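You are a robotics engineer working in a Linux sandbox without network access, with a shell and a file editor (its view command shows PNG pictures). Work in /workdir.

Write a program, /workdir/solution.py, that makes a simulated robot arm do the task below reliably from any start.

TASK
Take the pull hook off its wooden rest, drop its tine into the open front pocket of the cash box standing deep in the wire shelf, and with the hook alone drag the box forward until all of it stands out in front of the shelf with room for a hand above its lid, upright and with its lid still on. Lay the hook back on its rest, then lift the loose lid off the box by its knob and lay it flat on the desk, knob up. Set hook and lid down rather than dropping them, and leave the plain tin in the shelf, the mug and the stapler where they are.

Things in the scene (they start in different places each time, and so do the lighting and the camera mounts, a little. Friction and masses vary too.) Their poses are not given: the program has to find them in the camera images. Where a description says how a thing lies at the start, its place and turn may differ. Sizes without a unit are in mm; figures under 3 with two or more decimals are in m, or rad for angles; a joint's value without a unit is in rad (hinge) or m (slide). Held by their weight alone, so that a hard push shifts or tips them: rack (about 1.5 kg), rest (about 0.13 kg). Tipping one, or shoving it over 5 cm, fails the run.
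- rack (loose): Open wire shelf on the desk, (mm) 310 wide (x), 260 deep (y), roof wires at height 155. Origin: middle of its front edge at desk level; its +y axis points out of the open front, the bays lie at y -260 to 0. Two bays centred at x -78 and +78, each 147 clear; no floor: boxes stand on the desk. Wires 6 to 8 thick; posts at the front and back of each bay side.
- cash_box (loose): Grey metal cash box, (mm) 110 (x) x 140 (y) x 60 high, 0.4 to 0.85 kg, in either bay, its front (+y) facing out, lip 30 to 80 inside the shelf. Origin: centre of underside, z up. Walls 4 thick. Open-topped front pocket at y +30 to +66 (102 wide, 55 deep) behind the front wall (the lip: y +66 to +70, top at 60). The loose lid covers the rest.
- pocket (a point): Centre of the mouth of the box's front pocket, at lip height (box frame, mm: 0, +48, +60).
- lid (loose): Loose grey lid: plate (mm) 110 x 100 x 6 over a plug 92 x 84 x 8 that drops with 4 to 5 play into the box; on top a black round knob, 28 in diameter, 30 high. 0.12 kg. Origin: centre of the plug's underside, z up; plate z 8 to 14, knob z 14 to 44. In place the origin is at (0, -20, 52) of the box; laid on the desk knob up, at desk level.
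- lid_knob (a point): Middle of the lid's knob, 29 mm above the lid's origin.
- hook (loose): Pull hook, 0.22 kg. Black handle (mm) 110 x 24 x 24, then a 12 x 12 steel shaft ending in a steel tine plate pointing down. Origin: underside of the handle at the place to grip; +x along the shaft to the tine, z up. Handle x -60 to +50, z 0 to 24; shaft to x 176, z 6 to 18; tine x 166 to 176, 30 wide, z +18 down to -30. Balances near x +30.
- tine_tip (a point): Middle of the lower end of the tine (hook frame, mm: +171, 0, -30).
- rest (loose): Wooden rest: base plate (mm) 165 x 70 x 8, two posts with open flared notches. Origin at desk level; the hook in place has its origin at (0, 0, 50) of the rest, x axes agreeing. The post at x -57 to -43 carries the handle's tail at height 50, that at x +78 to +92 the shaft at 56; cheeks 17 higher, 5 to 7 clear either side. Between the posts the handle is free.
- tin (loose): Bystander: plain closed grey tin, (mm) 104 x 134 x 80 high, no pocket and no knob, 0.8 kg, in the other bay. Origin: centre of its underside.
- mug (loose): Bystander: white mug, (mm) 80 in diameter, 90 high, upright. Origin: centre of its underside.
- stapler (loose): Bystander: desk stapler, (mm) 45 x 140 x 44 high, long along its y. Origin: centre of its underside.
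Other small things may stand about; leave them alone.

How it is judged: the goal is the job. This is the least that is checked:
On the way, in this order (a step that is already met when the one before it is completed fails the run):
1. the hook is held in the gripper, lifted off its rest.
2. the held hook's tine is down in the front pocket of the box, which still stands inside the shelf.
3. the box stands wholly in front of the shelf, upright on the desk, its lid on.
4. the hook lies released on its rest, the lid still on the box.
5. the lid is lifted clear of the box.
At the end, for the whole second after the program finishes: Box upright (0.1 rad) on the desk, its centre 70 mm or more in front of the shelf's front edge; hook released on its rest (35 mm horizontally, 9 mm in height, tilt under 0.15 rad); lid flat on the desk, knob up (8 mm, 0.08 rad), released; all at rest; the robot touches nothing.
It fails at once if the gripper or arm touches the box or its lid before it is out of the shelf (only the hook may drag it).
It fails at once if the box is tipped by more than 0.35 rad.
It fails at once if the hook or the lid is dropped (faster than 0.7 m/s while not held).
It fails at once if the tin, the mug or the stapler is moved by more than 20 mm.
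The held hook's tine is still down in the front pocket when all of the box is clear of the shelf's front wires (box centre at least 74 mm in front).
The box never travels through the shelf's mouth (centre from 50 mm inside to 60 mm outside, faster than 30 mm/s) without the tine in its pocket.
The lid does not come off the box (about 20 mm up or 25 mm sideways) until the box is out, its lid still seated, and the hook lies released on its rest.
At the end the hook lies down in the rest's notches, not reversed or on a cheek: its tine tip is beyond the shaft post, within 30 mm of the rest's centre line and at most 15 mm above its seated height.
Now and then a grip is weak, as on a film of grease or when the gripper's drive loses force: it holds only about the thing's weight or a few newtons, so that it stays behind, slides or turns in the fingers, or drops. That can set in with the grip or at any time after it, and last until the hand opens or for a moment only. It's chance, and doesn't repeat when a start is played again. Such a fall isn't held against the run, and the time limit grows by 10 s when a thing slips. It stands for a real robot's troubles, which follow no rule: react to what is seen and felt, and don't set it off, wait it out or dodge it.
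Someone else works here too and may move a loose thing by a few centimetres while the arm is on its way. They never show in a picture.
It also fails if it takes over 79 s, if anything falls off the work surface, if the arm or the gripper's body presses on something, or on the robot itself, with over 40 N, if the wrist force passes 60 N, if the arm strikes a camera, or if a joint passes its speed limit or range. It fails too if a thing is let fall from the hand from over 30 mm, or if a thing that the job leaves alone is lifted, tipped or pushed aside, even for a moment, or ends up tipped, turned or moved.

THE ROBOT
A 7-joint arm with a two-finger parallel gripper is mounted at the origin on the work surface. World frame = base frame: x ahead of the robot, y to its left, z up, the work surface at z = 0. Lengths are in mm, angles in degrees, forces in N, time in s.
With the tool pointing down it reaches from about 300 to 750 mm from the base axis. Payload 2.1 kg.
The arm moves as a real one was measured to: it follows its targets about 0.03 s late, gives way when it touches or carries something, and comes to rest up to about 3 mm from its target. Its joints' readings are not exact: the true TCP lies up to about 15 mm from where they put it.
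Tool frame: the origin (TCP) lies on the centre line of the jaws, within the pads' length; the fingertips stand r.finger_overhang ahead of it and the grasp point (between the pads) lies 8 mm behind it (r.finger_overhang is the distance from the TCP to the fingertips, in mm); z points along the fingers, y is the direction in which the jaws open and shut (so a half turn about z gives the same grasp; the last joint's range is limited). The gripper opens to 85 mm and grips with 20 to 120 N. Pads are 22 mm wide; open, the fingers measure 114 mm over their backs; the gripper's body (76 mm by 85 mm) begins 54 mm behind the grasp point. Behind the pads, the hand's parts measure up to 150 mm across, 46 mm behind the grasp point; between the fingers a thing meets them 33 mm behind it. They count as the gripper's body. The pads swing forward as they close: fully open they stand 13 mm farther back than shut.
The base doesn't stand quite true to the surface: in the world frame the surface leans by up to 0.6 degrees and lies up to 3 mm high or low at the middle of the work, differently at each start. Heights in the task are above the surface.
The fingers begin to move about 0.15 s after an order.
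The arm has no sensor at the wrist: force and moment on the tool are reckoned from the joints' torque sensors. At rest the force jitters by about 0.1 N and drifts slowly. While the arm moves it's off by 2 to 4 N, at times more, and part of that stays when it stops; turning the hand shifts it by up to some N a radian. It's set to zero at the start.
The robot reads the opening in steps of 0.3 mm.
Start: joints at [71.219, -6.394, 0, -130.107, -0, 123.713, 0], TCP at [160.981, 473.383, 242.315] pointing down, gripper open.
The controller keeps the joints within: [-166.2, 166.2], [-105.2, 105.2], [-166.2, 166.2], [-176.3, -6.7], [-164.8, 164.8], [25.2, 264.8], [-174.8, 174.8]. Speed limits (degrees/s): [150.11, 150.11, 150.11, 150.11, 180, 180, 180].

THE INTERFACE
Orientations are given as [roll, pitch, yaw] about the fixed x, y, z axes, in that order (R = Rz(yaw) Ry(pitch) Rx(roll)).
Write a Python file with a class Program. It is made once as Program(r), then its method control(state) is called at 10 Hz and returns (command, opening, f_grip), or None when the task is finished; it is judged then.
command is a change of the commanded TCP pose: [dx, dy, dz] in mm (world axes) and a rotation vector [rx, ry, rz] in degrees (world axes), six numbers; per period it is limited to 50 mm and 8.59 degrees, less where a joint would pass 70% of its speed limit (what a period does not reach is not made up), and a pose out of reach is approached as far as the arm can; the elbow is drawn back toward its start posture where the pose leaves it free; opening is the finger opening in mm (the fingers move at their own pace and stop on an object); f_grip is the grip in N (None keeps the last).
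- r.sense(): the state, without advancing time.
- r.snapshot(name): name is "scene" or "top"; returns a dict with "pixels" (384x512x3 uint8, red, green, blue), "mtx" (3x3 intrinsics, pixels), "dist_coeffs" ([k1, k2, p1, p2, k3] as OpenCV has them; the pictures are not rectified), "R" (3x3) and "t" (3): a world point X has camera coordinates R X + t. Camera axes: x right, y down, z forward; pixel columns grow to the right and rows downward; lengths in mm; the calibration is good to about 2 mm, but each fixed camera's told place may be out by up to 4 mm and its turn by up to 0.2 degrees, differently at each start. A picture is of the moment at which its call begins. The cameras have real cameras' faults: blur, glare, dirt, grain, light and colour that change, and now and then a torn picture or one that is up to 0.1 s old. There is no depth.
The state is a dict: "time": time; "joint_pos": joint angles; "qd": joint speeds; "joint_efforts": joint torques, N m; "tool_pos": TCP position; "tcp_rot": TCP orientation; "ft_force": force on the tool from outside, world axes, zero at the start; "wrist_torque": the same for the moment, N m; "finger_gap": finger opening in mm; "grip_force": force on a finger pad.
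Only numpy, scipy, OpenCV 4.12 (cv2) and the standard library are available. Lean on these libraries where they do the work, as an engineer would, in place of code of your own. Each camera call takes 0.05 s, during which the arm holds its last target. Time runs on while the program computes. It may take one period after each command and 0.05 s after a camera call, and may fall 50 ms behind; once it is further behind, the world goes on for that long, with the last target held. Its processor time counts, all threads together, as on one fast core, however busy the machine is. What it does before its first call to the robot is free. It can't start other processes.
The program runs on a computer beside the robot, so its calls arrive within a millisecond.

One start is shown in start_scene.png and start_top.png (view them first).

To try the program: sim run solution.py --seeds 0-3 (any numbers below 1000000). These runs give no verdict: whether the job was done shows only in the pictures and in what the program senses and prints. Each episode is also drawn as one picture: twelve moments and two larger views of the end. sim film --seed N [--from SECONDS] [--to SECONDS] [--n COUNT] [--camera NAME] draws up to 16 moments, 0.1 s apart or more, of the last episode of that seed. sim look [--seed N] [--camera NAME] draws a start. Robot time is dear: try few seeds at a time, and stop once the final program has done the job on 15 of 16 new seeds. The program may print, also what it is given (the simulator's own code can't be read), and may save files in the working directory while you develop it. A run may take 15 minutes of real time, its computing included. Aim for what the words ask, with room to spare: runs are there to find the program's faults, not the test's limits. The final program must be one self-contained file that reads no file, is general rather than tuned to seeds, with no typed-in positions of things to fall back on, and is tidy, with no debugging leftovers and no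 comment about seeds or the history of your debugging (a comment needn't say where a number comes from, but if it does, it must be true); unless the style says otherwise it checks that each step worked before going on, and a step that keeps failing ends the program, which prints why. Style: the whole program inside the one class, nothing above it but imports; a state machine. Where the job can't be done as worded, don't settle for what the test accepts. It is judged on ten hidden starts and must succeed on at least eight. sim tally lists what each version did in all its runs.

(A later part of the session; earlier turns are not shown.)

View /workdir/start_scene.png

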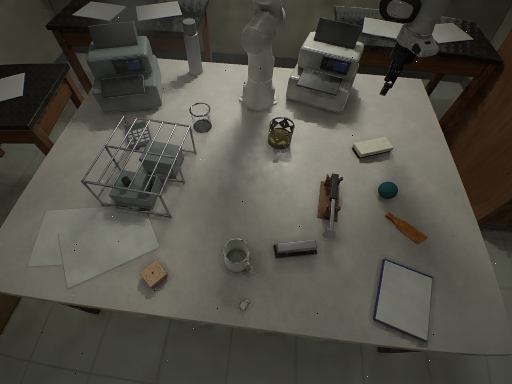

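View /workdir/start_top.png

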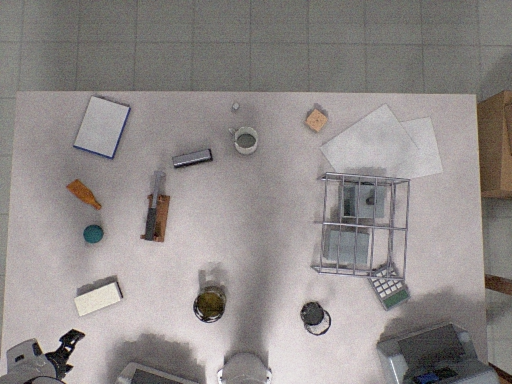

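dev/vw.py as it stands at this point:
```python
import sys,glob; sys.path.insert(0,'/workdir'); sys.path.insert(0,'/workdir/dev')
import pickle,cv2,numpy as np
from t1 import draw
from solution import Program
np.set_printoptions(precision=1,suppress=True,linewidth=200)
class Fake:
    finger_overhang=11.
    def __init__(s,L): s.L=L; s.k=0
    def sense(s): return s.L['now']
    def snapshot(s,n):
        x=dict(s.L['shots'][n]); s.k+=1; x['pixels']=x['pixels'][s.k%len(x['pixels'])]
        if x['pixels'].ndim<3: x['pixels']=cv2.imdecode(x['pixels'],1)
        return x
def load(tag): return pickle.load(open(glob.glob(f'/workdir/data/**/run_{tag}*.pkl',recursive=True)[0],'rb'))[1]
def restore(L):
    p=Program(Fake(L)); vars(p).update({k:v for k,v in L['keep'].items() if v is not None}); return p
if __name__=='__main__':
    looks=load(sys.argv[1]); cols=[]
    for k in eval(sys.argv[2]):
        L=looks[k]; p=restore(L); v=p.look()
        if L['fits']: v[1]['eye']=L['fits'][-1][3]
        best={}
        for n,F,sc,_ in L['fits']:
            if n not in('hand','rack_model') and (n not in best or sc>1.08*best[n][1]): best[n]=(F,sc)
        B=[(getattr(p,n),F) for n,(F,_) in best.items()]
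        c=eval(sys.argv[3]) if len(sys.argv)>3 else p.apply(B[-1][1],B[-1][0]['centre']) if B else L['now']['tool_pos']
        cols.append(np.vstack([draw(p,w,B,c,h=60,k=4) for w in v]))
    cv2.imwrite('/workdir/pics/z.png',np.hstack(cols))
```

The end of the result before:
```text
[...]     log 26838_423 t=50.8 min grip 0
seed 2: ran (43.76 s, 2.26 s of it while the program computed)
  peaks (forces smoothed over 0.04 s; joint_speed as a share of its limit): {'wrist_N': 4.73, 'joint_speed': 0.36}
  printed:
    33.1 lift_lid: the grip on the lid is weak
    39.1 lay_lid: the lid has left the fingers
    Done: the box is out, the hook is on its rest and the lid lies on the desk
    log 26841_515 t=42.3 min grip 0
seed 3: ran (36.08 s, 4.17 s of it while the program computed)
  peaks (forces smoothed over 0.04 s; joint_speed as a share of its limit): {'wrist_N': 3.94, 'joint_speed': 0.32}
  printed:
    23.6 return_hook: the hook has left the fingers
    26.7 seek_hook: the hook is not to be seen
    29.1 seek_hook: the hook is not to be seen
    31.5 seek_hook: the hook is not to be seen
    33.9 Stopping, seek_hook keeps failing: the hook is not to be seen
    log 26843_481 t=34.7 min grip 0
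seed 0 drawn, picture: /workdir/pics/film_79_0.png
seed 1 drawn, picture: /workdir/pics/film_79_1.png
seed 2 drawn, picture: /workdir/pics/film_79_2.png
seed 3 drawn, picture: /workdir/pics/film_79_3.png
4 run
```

```bash
cd /workdir; grep -A200 "left the fingers" data/run_26840*.txt | grep -v -E "box_model|rest_model"| cut -c1-140 | head -90; echo; grep -A16 "left the fingers" data/run_26843*.txt | cut -c1-140
```

View /workdir/pics/film_79_0.png

View /workdir/pics/film_79_3.png

```text
!!! the hook has left the fingers
8.8 ==> seek_hook
  look 5 t=11.9
    hook_model     0.12 [471.2 352.5  50.    0.   -0.  -16.3] d [ 7.1 13.1  0.   0.   0.  -2. ] 
    hook_model     0.03 [465.6 351.4  64.2  90.    0.5 -14.3] d [-1.5  0.4  2.2  0.1  0.5 -0. ] 
    hook_model     0.03 [459.8 328.1  64.7 -90.    0.4 -14.3] d [-1.3  0.3  2.7  0.1  0.4  0. ] 
    hook_model     0.13 [ 469.1  347.5   74.  -180.    -0.   -13.5] d [ 5.   8.2  0.   0.  -0.   0.8] 
    hook_model     0.36 [626.5  41.3  -0.4   2.6  -2.1 -91.1] d [-1.5  0.3 -6.4 -2.1 -2.6 -1.1] 
    hook_model     0.37 [ 625.7   42.7   23.7 -178.1   -1.4  -91.2] d [-2.3  1.7 -6.3 -1.4 -1.9 -1.2] 
    hook_model     0.35 [638.3  42.2  12.7  92.2  -1.7 -91.3] d [-1.7  1.2 -5.3 -1.7 -2.2 -1.3] 
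    hook_model     0.35 [615.   41.1  13.1 -88.   -2.  -90.3] d [-1.   0.1 -4.9 -2.  -2.  -0.3] 
    hook_model     0.27 [638.9 -69.3  16.1 177.7   5.7  89.7] d [-2.1 -2.9 -5.1  2.3 -2.3  0. ] 
11.9 ==> reach_hook
  look 6 t=14.7
    hand           0.32 [ 624.1   11.9   72.1 -179.9  -17.3  -91.3] d [-2.1 -1.  -1.1  0.  -0.  -0. ] off [  0.6  -0.8 -11.2]
    hook_model     0.40 [ 624.6   43.    21.5 -178.1   -2.2  -90.8] d [-1.1  0.2 -2.3 -0.8  0.   0.4] 
  lower False short by -1.8 Fz [1.6 3.2 3.2 1.1 2.3 3.2 1.8 1.5 2.1 1.6 0.8 1.9] 
  look 7 t=16.1
16.1 ==> grip_hook
16.6 ==> right_hook
  look 8 t=19.9
    hand           0.46 [492.  331.7 156.4 178.  -15.9 -13.8] d [ 2.7 -1.4  2.  -0.   0.   0. ] off [ 4.8 -1.6 -8.7]
    hook_model     0.33 [460.  340.  159.9 179.9   0.6 -16.1] d [-1.5  0.9  1.3  0.2  0.6 -1.8] 
    hook_model     0.32 [461.1 339.3 163.3 179.8   7.8 -14.9] d [-0.1  0.1  0.8 -0.1 -0.2 -0.5] 
  lower False short by -1.4 Fz [-1.4 -1.5 -1.   1.1  0.5  0.7  0.4 -0.7 -0.8  1.   0.4 -0.2] thing z 86.0
  lower True short by 10.2 Fz [ 0.6  0.3  0.2 -1.2 -2.   0.9  0.4  2.2  2.9  5.6  6.3  3.9] thing z 71.5
26.2 ==> seek_hook
  look 9 t=30.3
    hook_model     0.31 [458.4 334.9  50.    0.   -0.  -12.5] d [-5.  -2.9 -0.   0.  -0.   0.9] 
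    hook_model     0.26 [460.5 350.8  57.   90.   -1.2 -13.4] d [-5.7  1.4 -5.  -0.3 -1.2 -0. ] 
    hook_model     0.27 [455.  327.4  56.9 -90.   -1.2 -13.4] d [-5.7  1.3 -5.1 -0.3 -1.2 -0. ] 
    hook_model     0.31 [ 457.9  334.9   74.  -180.    -0.   -12.3] d [-5.5 -2.8 -0.  -0.   0.   1.1] 
    hook_model     0.15 [429.8  75.7  59.5  89.5 -26.4 147.5] d [-5.7  3.   1.7  0.8  2.3  2.5] 
    hook_model     0.19 [446.2  80.5  58.1 175.2 -25.9 147.9] d [-0.   1.  -2.9  3.9 -0.2  1.1] 
    hook_model     0.17 [437.7  86.5  46.4  -1.9 -25.1 146.9] d [-0.8  1.1 -0.6  1.2  0.6  1.2] 
    hook_model     0.14 [429.2  79.1  27.7  85.3 -25.4 149.5] d [-0.3  0.5 -0.1  3.5 -0.5  2.7] 
    hook_model     0.12 [440.1  86.1  40.9 178.6 -23.8 147.5] d [-0.1  0.6  1.9  0.1 -0.3  2.1] 
30.3 ==> reach_hook
  look 10 t=34.1
    hand           0.44 [ 487.7  323.9  107.  -179.9  -19.2   -7.1] d [ 2.1  4.1  3.1 -0.   0.   0. ] off [ 5.1  3.4 -7. ]
    cradled_model  0.33 [463.  337.3  -0.    0.   -0.  -13.9] d [-0.4 -0.4  0.   0.   0.  -0.6] 
    hook_model     0.28 [459.1 335.   50.    0.   -0.  -12.9] d [1.1 0.5 0.  0.  0.  0.2] 
  lower True short by 21.2 Fz [ 1.4  2.6  0.3  3.4  2.   2.   1.4  2.7  8.2 20.4 18.8 13.8] 
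!!! the fingers came down on something
38.0 ==> reach_hook
  look 11 t=39.9
    hand           0.42 [ 480.2  332.2  104.5 -179.6  -18.1   -6.4] d [ 1.1  3.7  3.1 -0.  -0.  -0. ] off [ 4.8  4.2 -6. ]
    cradled_model  0.34 [462.  337.7  -0.    0.   -0.  -14.1] d [-0.9  0.4  0.   0.  -0.  -0.2] 
    hook_model     0.28 [458.9 335.1  50.    0.   -0.  -12.9] d [ 0.8 -0.3 -0.   0.  -0.   0.1] 
  lower True short by 22.3 Fz [ 1.7  0.6  3.8  0.7  0.1  0.4  2.5  1.8  7.5 17.  15.9 10.1] 
!!! the fingers came down on something
44.0 ==> reach_hook
  look 12 t=45.9
    hand           0.42 [ 480.1  331.1  104.5 -179.6  -18.    -6.5] d [ 1.2  2.1  2.6 -0.   0.  -0. ] off [ 5.3  3.8 -5.5]
    cradled_model  0.34 [462.2 337.5  -0.    0.   -0.  -14.2] d [ 0.1 -0.2 -0.  -0.  -0.  -0.1] 
    hook_model     0.28 [459.5 334.7  50.    0.   -0.  -13.1] d [ 0.5 -0.1 -0.  -0.  -0.  -0.1] 
  lower True short by 22.9 Fz [ 3.1 -0.3  4.1 -0.4  0.5  1.3  3.3  2.4  7.2 17.5 17.1 10.5] 
!!! the fingers came down on something
50.0 ==> reach_hook
  look 13 t=51.9
    hand           0.42 [ 480.6  330.3  104.7 -179.6  -18.    -6.6] d [ 1.3  1.4  2.5  0.  -0.   0. ] off [ 5.6  3.7 -4.9]
    cradled_model  0.34 [463.2 337.6  -0.    0.   -0.  -14.5] d [ 1.   0.1  0.  -0.   0.  -0.4] 
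    hook_model     0.26 [461.5 335.   50.    0.   -0.  -13.7] d [ 1.   0.1  0.  -0.   0.  -0.3] 
  lower True short by 22.9 Fz [-0.2  1.8  2.2 -0.5  2.6  2.7  4.5  7.8 11.3 18.  17.7 12.6] 
!!! the fingers came down on something
55.9 ==> stop
56.0 ==> None

!!! the hook has left the fingers
23.6 ==> seek_hook
  look 10 t=26.7
    box_model      0.56 [ 608.2 -119.5    0.     0.     0.     2.4] d [-1.3  0.3 -0.   0.   0.   0.2] 
    rest_model     0.43 [476.4 364.3  -0.    0.   -0.  -15.5] d [-3.5 -1.3 -0.  -0.  -0.  -1.3] 
    hook_model     0.12 [474.9 347.   50.    0.   -0.  -12.7] d [ -1.4 -17.3  -0.   -0.   -0.    2.8] 
    hook_model     0.04 [475.  377.1  64.4  90.    0.9 -15.5] d [-4.5  1.2  2.4  0.2  0.9  0. ] 
    hook_model     0.05 [467.5 354.3  66.1 -90.    0.3 -15.5] d [-5.6  1.6  4.1  0.1  0.3  0. ] 
    hook_model     0.10 [ 471.5  350.6   74.  -180.     0.   -11.4] d [ -4.9 -13.7   0.    0.    0.    4. ] 
    hook_model     0.18 [613.2 311.3  -1.2   0.3   0.3 145.5] d [ 3.2 -5.4  0.8 -0.4 -0.   0.5] 
    hook_model     0.18 [611.6 312.2  21.8 179.1  -0.6 146.9] d [ 4.1 -1.4 -0.2  1.1 -0.   1.9] 
    hook_model     0.18 [606.9 302.    9.4  90.1  -0.3 145.8] d [ 3.8 -4.9 -0.6  0.1  0.3  0.8] 
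    hook_model     0.19 [620.6 292.   28.   89.9 -25.8 155.2] d [-3.7  3.2 -0.3  1.8  1.1 -0. ] 
    hook_model     0.16 [ 647.3  302.9   16.2 -176.    14.4  162.1] d [ 5.   4.1 -4.  -3.1  2.8  1.1] 
!!! the hook is not to be seen
26.7 ==> seek_hook
  look 11 t=29.1
```

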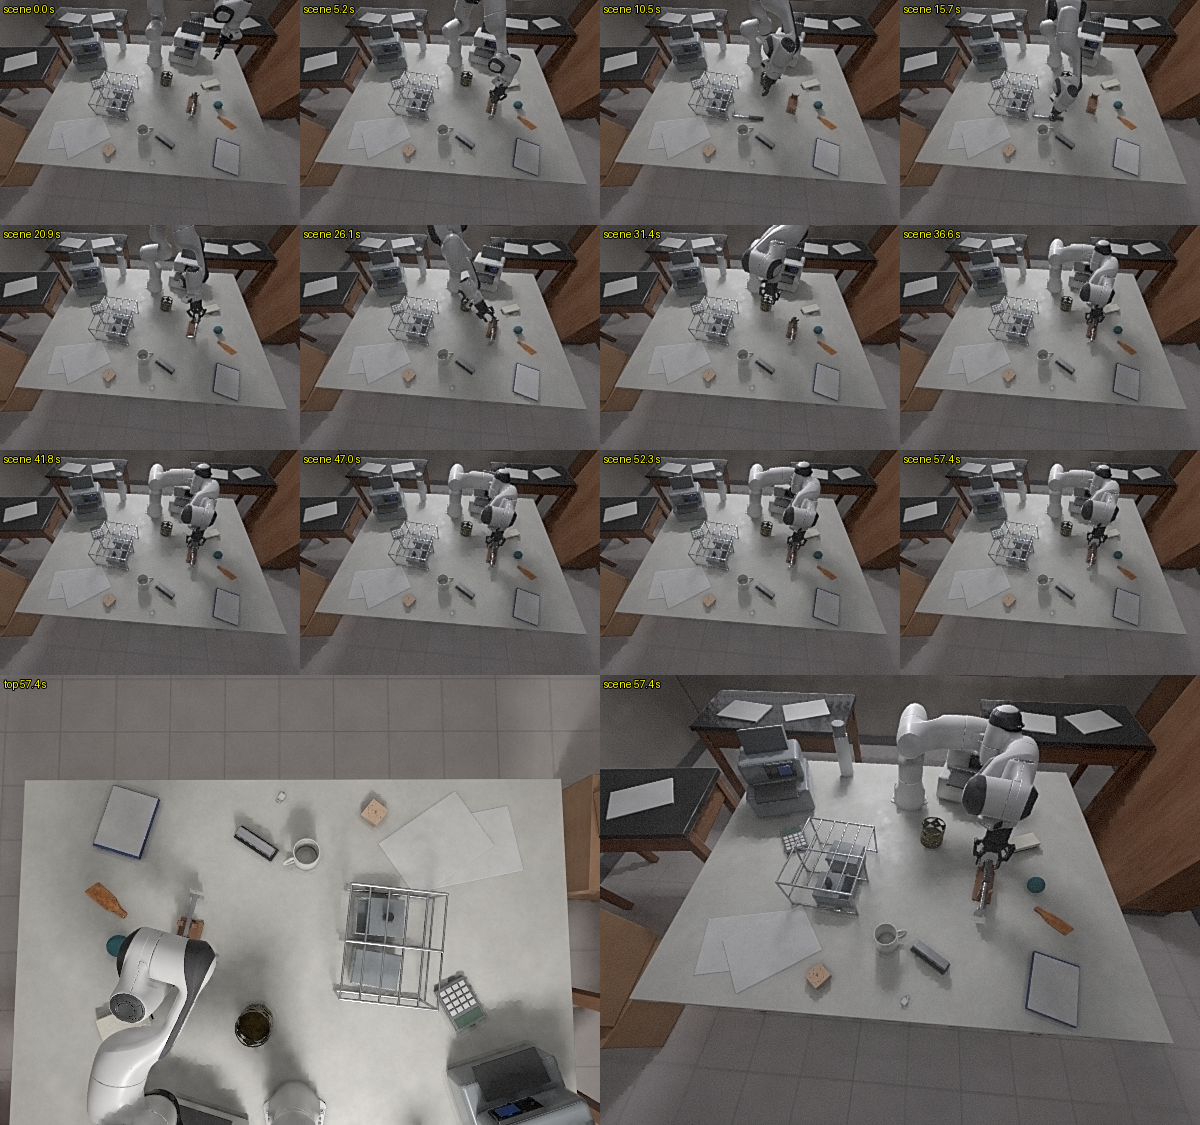

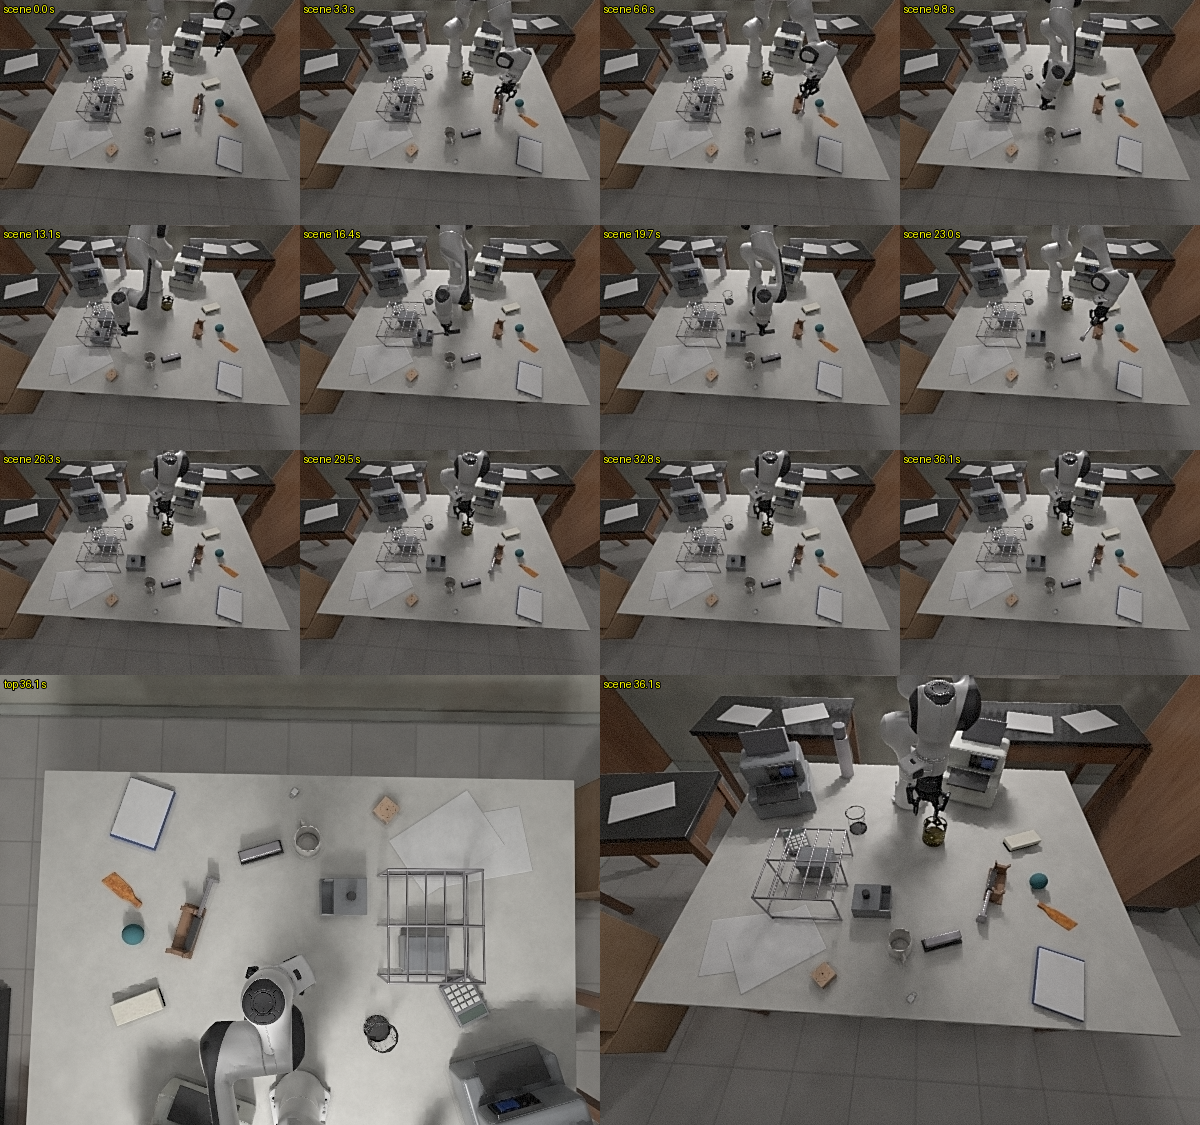

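```bash
cd /workdir; python3 - <<'E'
import pickle,numpy as np,glob,sys,cv2
sys.path.insert(0,'dev')
from vw import *
np.set_printoptions(precision=0,suppress=True)
log,_=pickle.load(open(glob.glob('/workdir/data/run_26840*.pkl')[0],'rb'))
for s,st,c,h in log[::4]:
    if 16<st['time']<35: print(s,round(st['time'],1),st['joint_pos'],st['tool_pos'],st['tcp_rot'])
cols=[]
for tag,k,c in (('26840',5,[625,-20,15]),('26840',8,[520,320,150]),('26840',9,[520,320,50]),('26843',10,[560,340,40])):
    L=load(tag)[k]; p=restore(L); v=p.look(); cols.append(np.vstack([draw(p,w,[],c,h=48,k=5) for w in v]))
cv2.imwrite('pics/z.png',np.hstack(cols))
E
grep -A22 "left the fingers" data/run_26838*.txt | cut -c1-120;grep -A12 "left the fingers" data/run_26841*.txt | cut -c1-120; grep -B3 -A3 "slipped" data/run_26838*.txt | cut -c1-120
```

View /workdir/pics/z.png

```text
grip_hook 16.5 [  16.   35.  -10. -108.  -18.  138.  112.] [624.  14.  30.] [-180.  -18.  -91.]
right_hook 16.9 [  16.   32.  -10. -108.  -18.  136.  112.] [626.  13.  50.] [-180.  -18.  -91.]
right_hook 17.3 [  16.   25.  -10. -108.  -18.  128.  109.] [625.  14. 126.] [-180.  -18.  -91.]
right_hook 17.7 [  16.   22.  -10. -107.  -17.  124.  108.] [624.  14. 160.] [-180.  -18.  -91.]
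right_hook 18.1 [  18.   18.   -7. -112.  -20.  127.  103.] [604.  67. 161.] [179. -18. -78.]
right_hook 18.5 [  23.   13.   -2. -120.  -23.  133.   93.] [564. 159. 162.] [179. -17. -56.]
right_hook 18.9 [  27.   10.    3. -124.  -24.  137.   82.] [524. 250. 163.] [178. -17. -34.]
right_hook 19.3 [  31.   10.    7. -125.  -24.  140.   71.] [489. 327. 165.] [178. -16. -16.]
right_hook 20.1 [  32.   10.    6. -125.  -23.  141.   70.] [488. 334. 165.] [178. -16. -14.]
right_hook 20.5 [  31.    7.    4. -134.  -17.  158.   65.] [489. 333. 158.] [-170.  -16.  -17.]
right_hook 20.9 [  18.    7.   17. -143.   14.  179.   38.] [487. 330. 148.] [-155.  -15.  -21.]
right_hook 21.3 [ -20.   19.   59. -144.   40.  191.    8.] [483. 333. 130.] [-147.  -13.  -21.]
right_hook 21.7 [ -37.   38.   70. -148.   23.  205.   10.] [486. 329. 125.] [-136.  -13.  -23.]
right_hook 22.1 [ -36.   36.   68. -149.   14.  205.   18.] [486. 331. 127.] [-135.  -12.  -24.]
right_hook 22.5 [ -40.   43.   66. -151.    1.  211.   24.] [487. 326. 131.] [-129.  -12.  -26.]
right_hook 22.9 [ -35.   42.   60. -150.   -5.  213.   28.] [485. 327. 116.] [-129.  -12.  -26.]
right_hook 23.3 [ -32.   42.   55. -149.   -9.  215.   32.] [486. 327. 104.] [-129.  -12.  -26.]
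right_hook 23.7 [ -28.   42.   50. -149.  -13.  216.   36.] [486. 328.  94.] [-129.  -12.  -26.]
right_hook 24.1 [ -25.   42.   47. -148.  -16.  217.   39.] [486. 327.  87.] [-129.  -12.  -26.]
right_hook 24.5 [ -23.   42.   43. -147.  -18.  218.   41.] [486. 328.  80.] [-129.  -12.  -26.]
right_hook 24.9 [ -21.   41.   41. -147.  -20.  219.   44.] [486. 328.  80.] [-128.  -12.  -26.]
right_hook 25.3 [ -19.   41.   39. -147.  -22.  219.   46.] [487. 328.  79.] [-128.  -12.  -26.]
right_hook 25.7 [ -21.   36.   39. -150.  -26.  220.   50.] [477. 312.  95.] [-128.  -12.  -26.]
right_hook 26.1 [ -26.   30.   40. -155.  -31.  220.   55.] [460. 290. 116.] [-128.  -12.  -26.]
seek_hook 26.5 [ -26.   30.   40. -155.  -32.  220.   56.] [459. 290. 116.] [-128.  -12.  -26.]
seek_hook 26.9 [ -26.   28.   39. -155.  -34.  220.   59.] [460. 291. 125.] [-128.  -12.  -26.]
seek_hook 27.3 [ -36.   16.   48. -155.  -48.  215.   78.] [460. 290. 185.] [-128.  -12.  -26.]
seek_hook 27.7 [ -39.   12.   49. -153.  -57.  213.   88.] [457. 289. 200.] [-129.  -12.  -26.]
seek_hook 28.1 [ -47.    3.   52. -142. -102.  211.  137.] [441. 250. 218.] [-138.   -9.  -24.]
seek_hook 28.5 [ -61.   -3.   65. -130. -133.  221.  172.] [430. 200. 249.] [-148.   -6.  -23.]
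seek_hook 28.9 [ -84.  -19.   80. -125. -133.  236.  173.] [415. 154. 261.] [-158.   -4.  -23.]
seek_hook 29.3 [ -87.  -24.   80. -125. -131.  240.  171.] [412. 137. 260.] [-161.   -3.  -24.]
seek_hook 29.7 [-101.  -38.   82. -117. -138.  253.  171.] [397.  54. 269.] [-178.   -0.  -26.]
reach_hook 31.1 [-102.  -40.   82. -117. -138.  254.  170.] [397.  46. 270.] [-180.   -0.  -26.]
reach_hook 31.5 [ -97.  -49.   86. -116. -128.  251.  172.] [421. 129. 226.] [-180.   -5.  -22.]
reach_hook 31.9 [ -94.  -68.   88. -109. -110.  255.  174.] [454. 232. 171.] [-180.  -11.  -17.]
reach_hook 32.3 [ -93.  -91.   81. -104.  -89.  264.  175.] [473. 291. 122.] [-179.  -15.  -12.]
reach_hook 32.7 [ -93.  -89.   82. -104.  -90.  262.  175.] [476. 297. 120.] [-179.  -16.  -11.]
reach_hook 33.1 [ -91.  -83.   86. -103.  -96.  257.  175.] [472. 310. 124.] [-179.  -16.   -9.]
reach_hook 33.5 [ -90.  -85.   87. -101.  -94.  253.  175.] [482. 323. 103.] [180. -19.  -7.]
reach_hook 34.3 [ -91.  -88.   84. -102.  -91.  257.  175.] [481. 324. 115.] [-179.  -19.   -7.]
reach_hook 34.7 [ -90.  -94.   81. -101.  -85.  263.  174.] [468. 339. 104.] [-179.  -17.   -5.]
!!! the hook has left the fingers
16.6 ==> seek_hook
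  look 8 t=20.0
    box_model      0.58 [628.1 -96.6   0.    0.    0.    4.7] d [0.1 0.3 0.  0.  0.  0.3] 
    rest_model     0.42 [421.8 400.6   0.   -0.    0.    6.8] d [ 1.1 -0.8 -0.  -0.  -0.   0.1] 
    hook_model     0.09 [422.6 409.4  50.   -0.   -0.    4.6] d [ 0.7  8.8 -0.   0.  -0.  -2.2] 
    hook_model     0.09 [421.1 412.6  60.6  90.   -0.4   6.8] d [ 0.7  0.1 -1.4  0.  -0.4 -0. ] 
    hook_model     0.09 [424.  388.8  60.9 -90.   -0.4   6.8] d [ 0.7  0.1 -1.1  0.  -0.4 -0. ] 
    hook_model     0.09 [419.7 409.7  74.  180.    0.    4.3] d [-2.2  9.1  0.   0.   0.  -2.5] 
    hook_model     0.45 [609.3 129.9  26.1  92.7 -15.5 -80. ] d [ 1.6  0.2 -1.2  0.9 -2.5  0.8] 
    hook_model     0.45 [ 597.1  128.    37.8 -178.4   -9.8  -81.2] d [ 1.5 -1.1 -0.8 -1.6 -1.9 -1. ] 
    hook_model     0.45 [598.2 125.4  13.2   2.8 -11.  -81.2] d [ 2.  -0.4 -1.6 -2.5 -3.2 -0.7] 
    hook_model     0.44 [585.7 125.8  25.3 -87.7 -15.6 -80. ] d [ 1.7  0.3 -2.1  0.7 -2.1  0.6] 
    hook_model     0.24 [ 619.9  -37.8   59.3 -177.6  -25.7   -1. ] d [ 0.2 13.  -1.7  3.3 -1.6 -4.8] 
20.0 ==> reach_hook
  look 9 t=22.7
    hand           0.57 [ 602.2   98.3   75.7 -179.9  -26.   -81.3] d [-0.9  0.7 -1.9 -0.   0.  -0. ] off [-7.1  4.6 -7.
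    hook_model     0.42 [598.5 125.3  16.4   2.7 -11.7 -80.9] d [ 0.3 -0.1  3.2 -0.8 -0.1  0.3] 
  lower False short by -1.9 Fz [-1.2  0.5  0.6 -0.6  0.   2.  -0.7 -0.4 -0.3 -0.7 -0.7 -1.2] 
  look 10 t=24.1
24.1 ==> grip_hook
24.6 ==> drag
  leg from [78.6 11.4  0.   0.   0.  -1.4] across 4 to ('[80.7 91.3  0.   0.   0.   0.5]', 4, 4) mug [208.2  89.4  -0.  
!!! the lid has left the fingers
39.1 ==> seek_lid
  look 14 t=42.0
    lid_model      0.30 [ 616.9 -139.1   52.    -0.     0.    -5.8] d [-13.4   3.3  -0.   -0.   -0.   -1.6] 
    lid_model      0.50 [518.  -91.8  -0.   -0.    0.   -9.2] d [-1.7 -3.2 -0.  -0.   0.  -4.9] 
    lid_model      0.51 [518.4 -93.9  -4.6  -3.6  -3.2  -9.8] d [ 0.7  0.4  0.9  1.  -0.7 -0.7] 
    lid_model      0.52 [518.1 -93.8  -1.3  -4.5  -1.8 -10.5] d [ 3.7 -1.1 -4.  -2.   0.6 -2.3] 
    lid_model      0.49 [519.8 -92.    7.   -1.1  -5.3 -10.2] d [ 1.2 -1.2 -5.1 -1.8 -0.3 -1.7] 
42.0 ==> finish
42.3 ==> None
    box_model      0.05 [ 633.7 -165.8    0.     0.     0.     4.9] d [-2.4  2.3 -0.   0.   0.   0.7] 
    hook_model     0.20 [609.8 135.2 112.6   0.1  16.3 -85.4] d [-1.9  9.4 -0.8 -0.9 -0.1  0.2] 
    hook_model     0.20 [620.5  87.8  60.7  -0.6  53.8 -86.5] d [ 5.9 -0.8 -0.1  0.5  0.5 -0.3] 
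!!! the hook has slipped
16.4 ==> raise_hook
!!! the hook has left the fingers
16.6 ==> seek_hook
```

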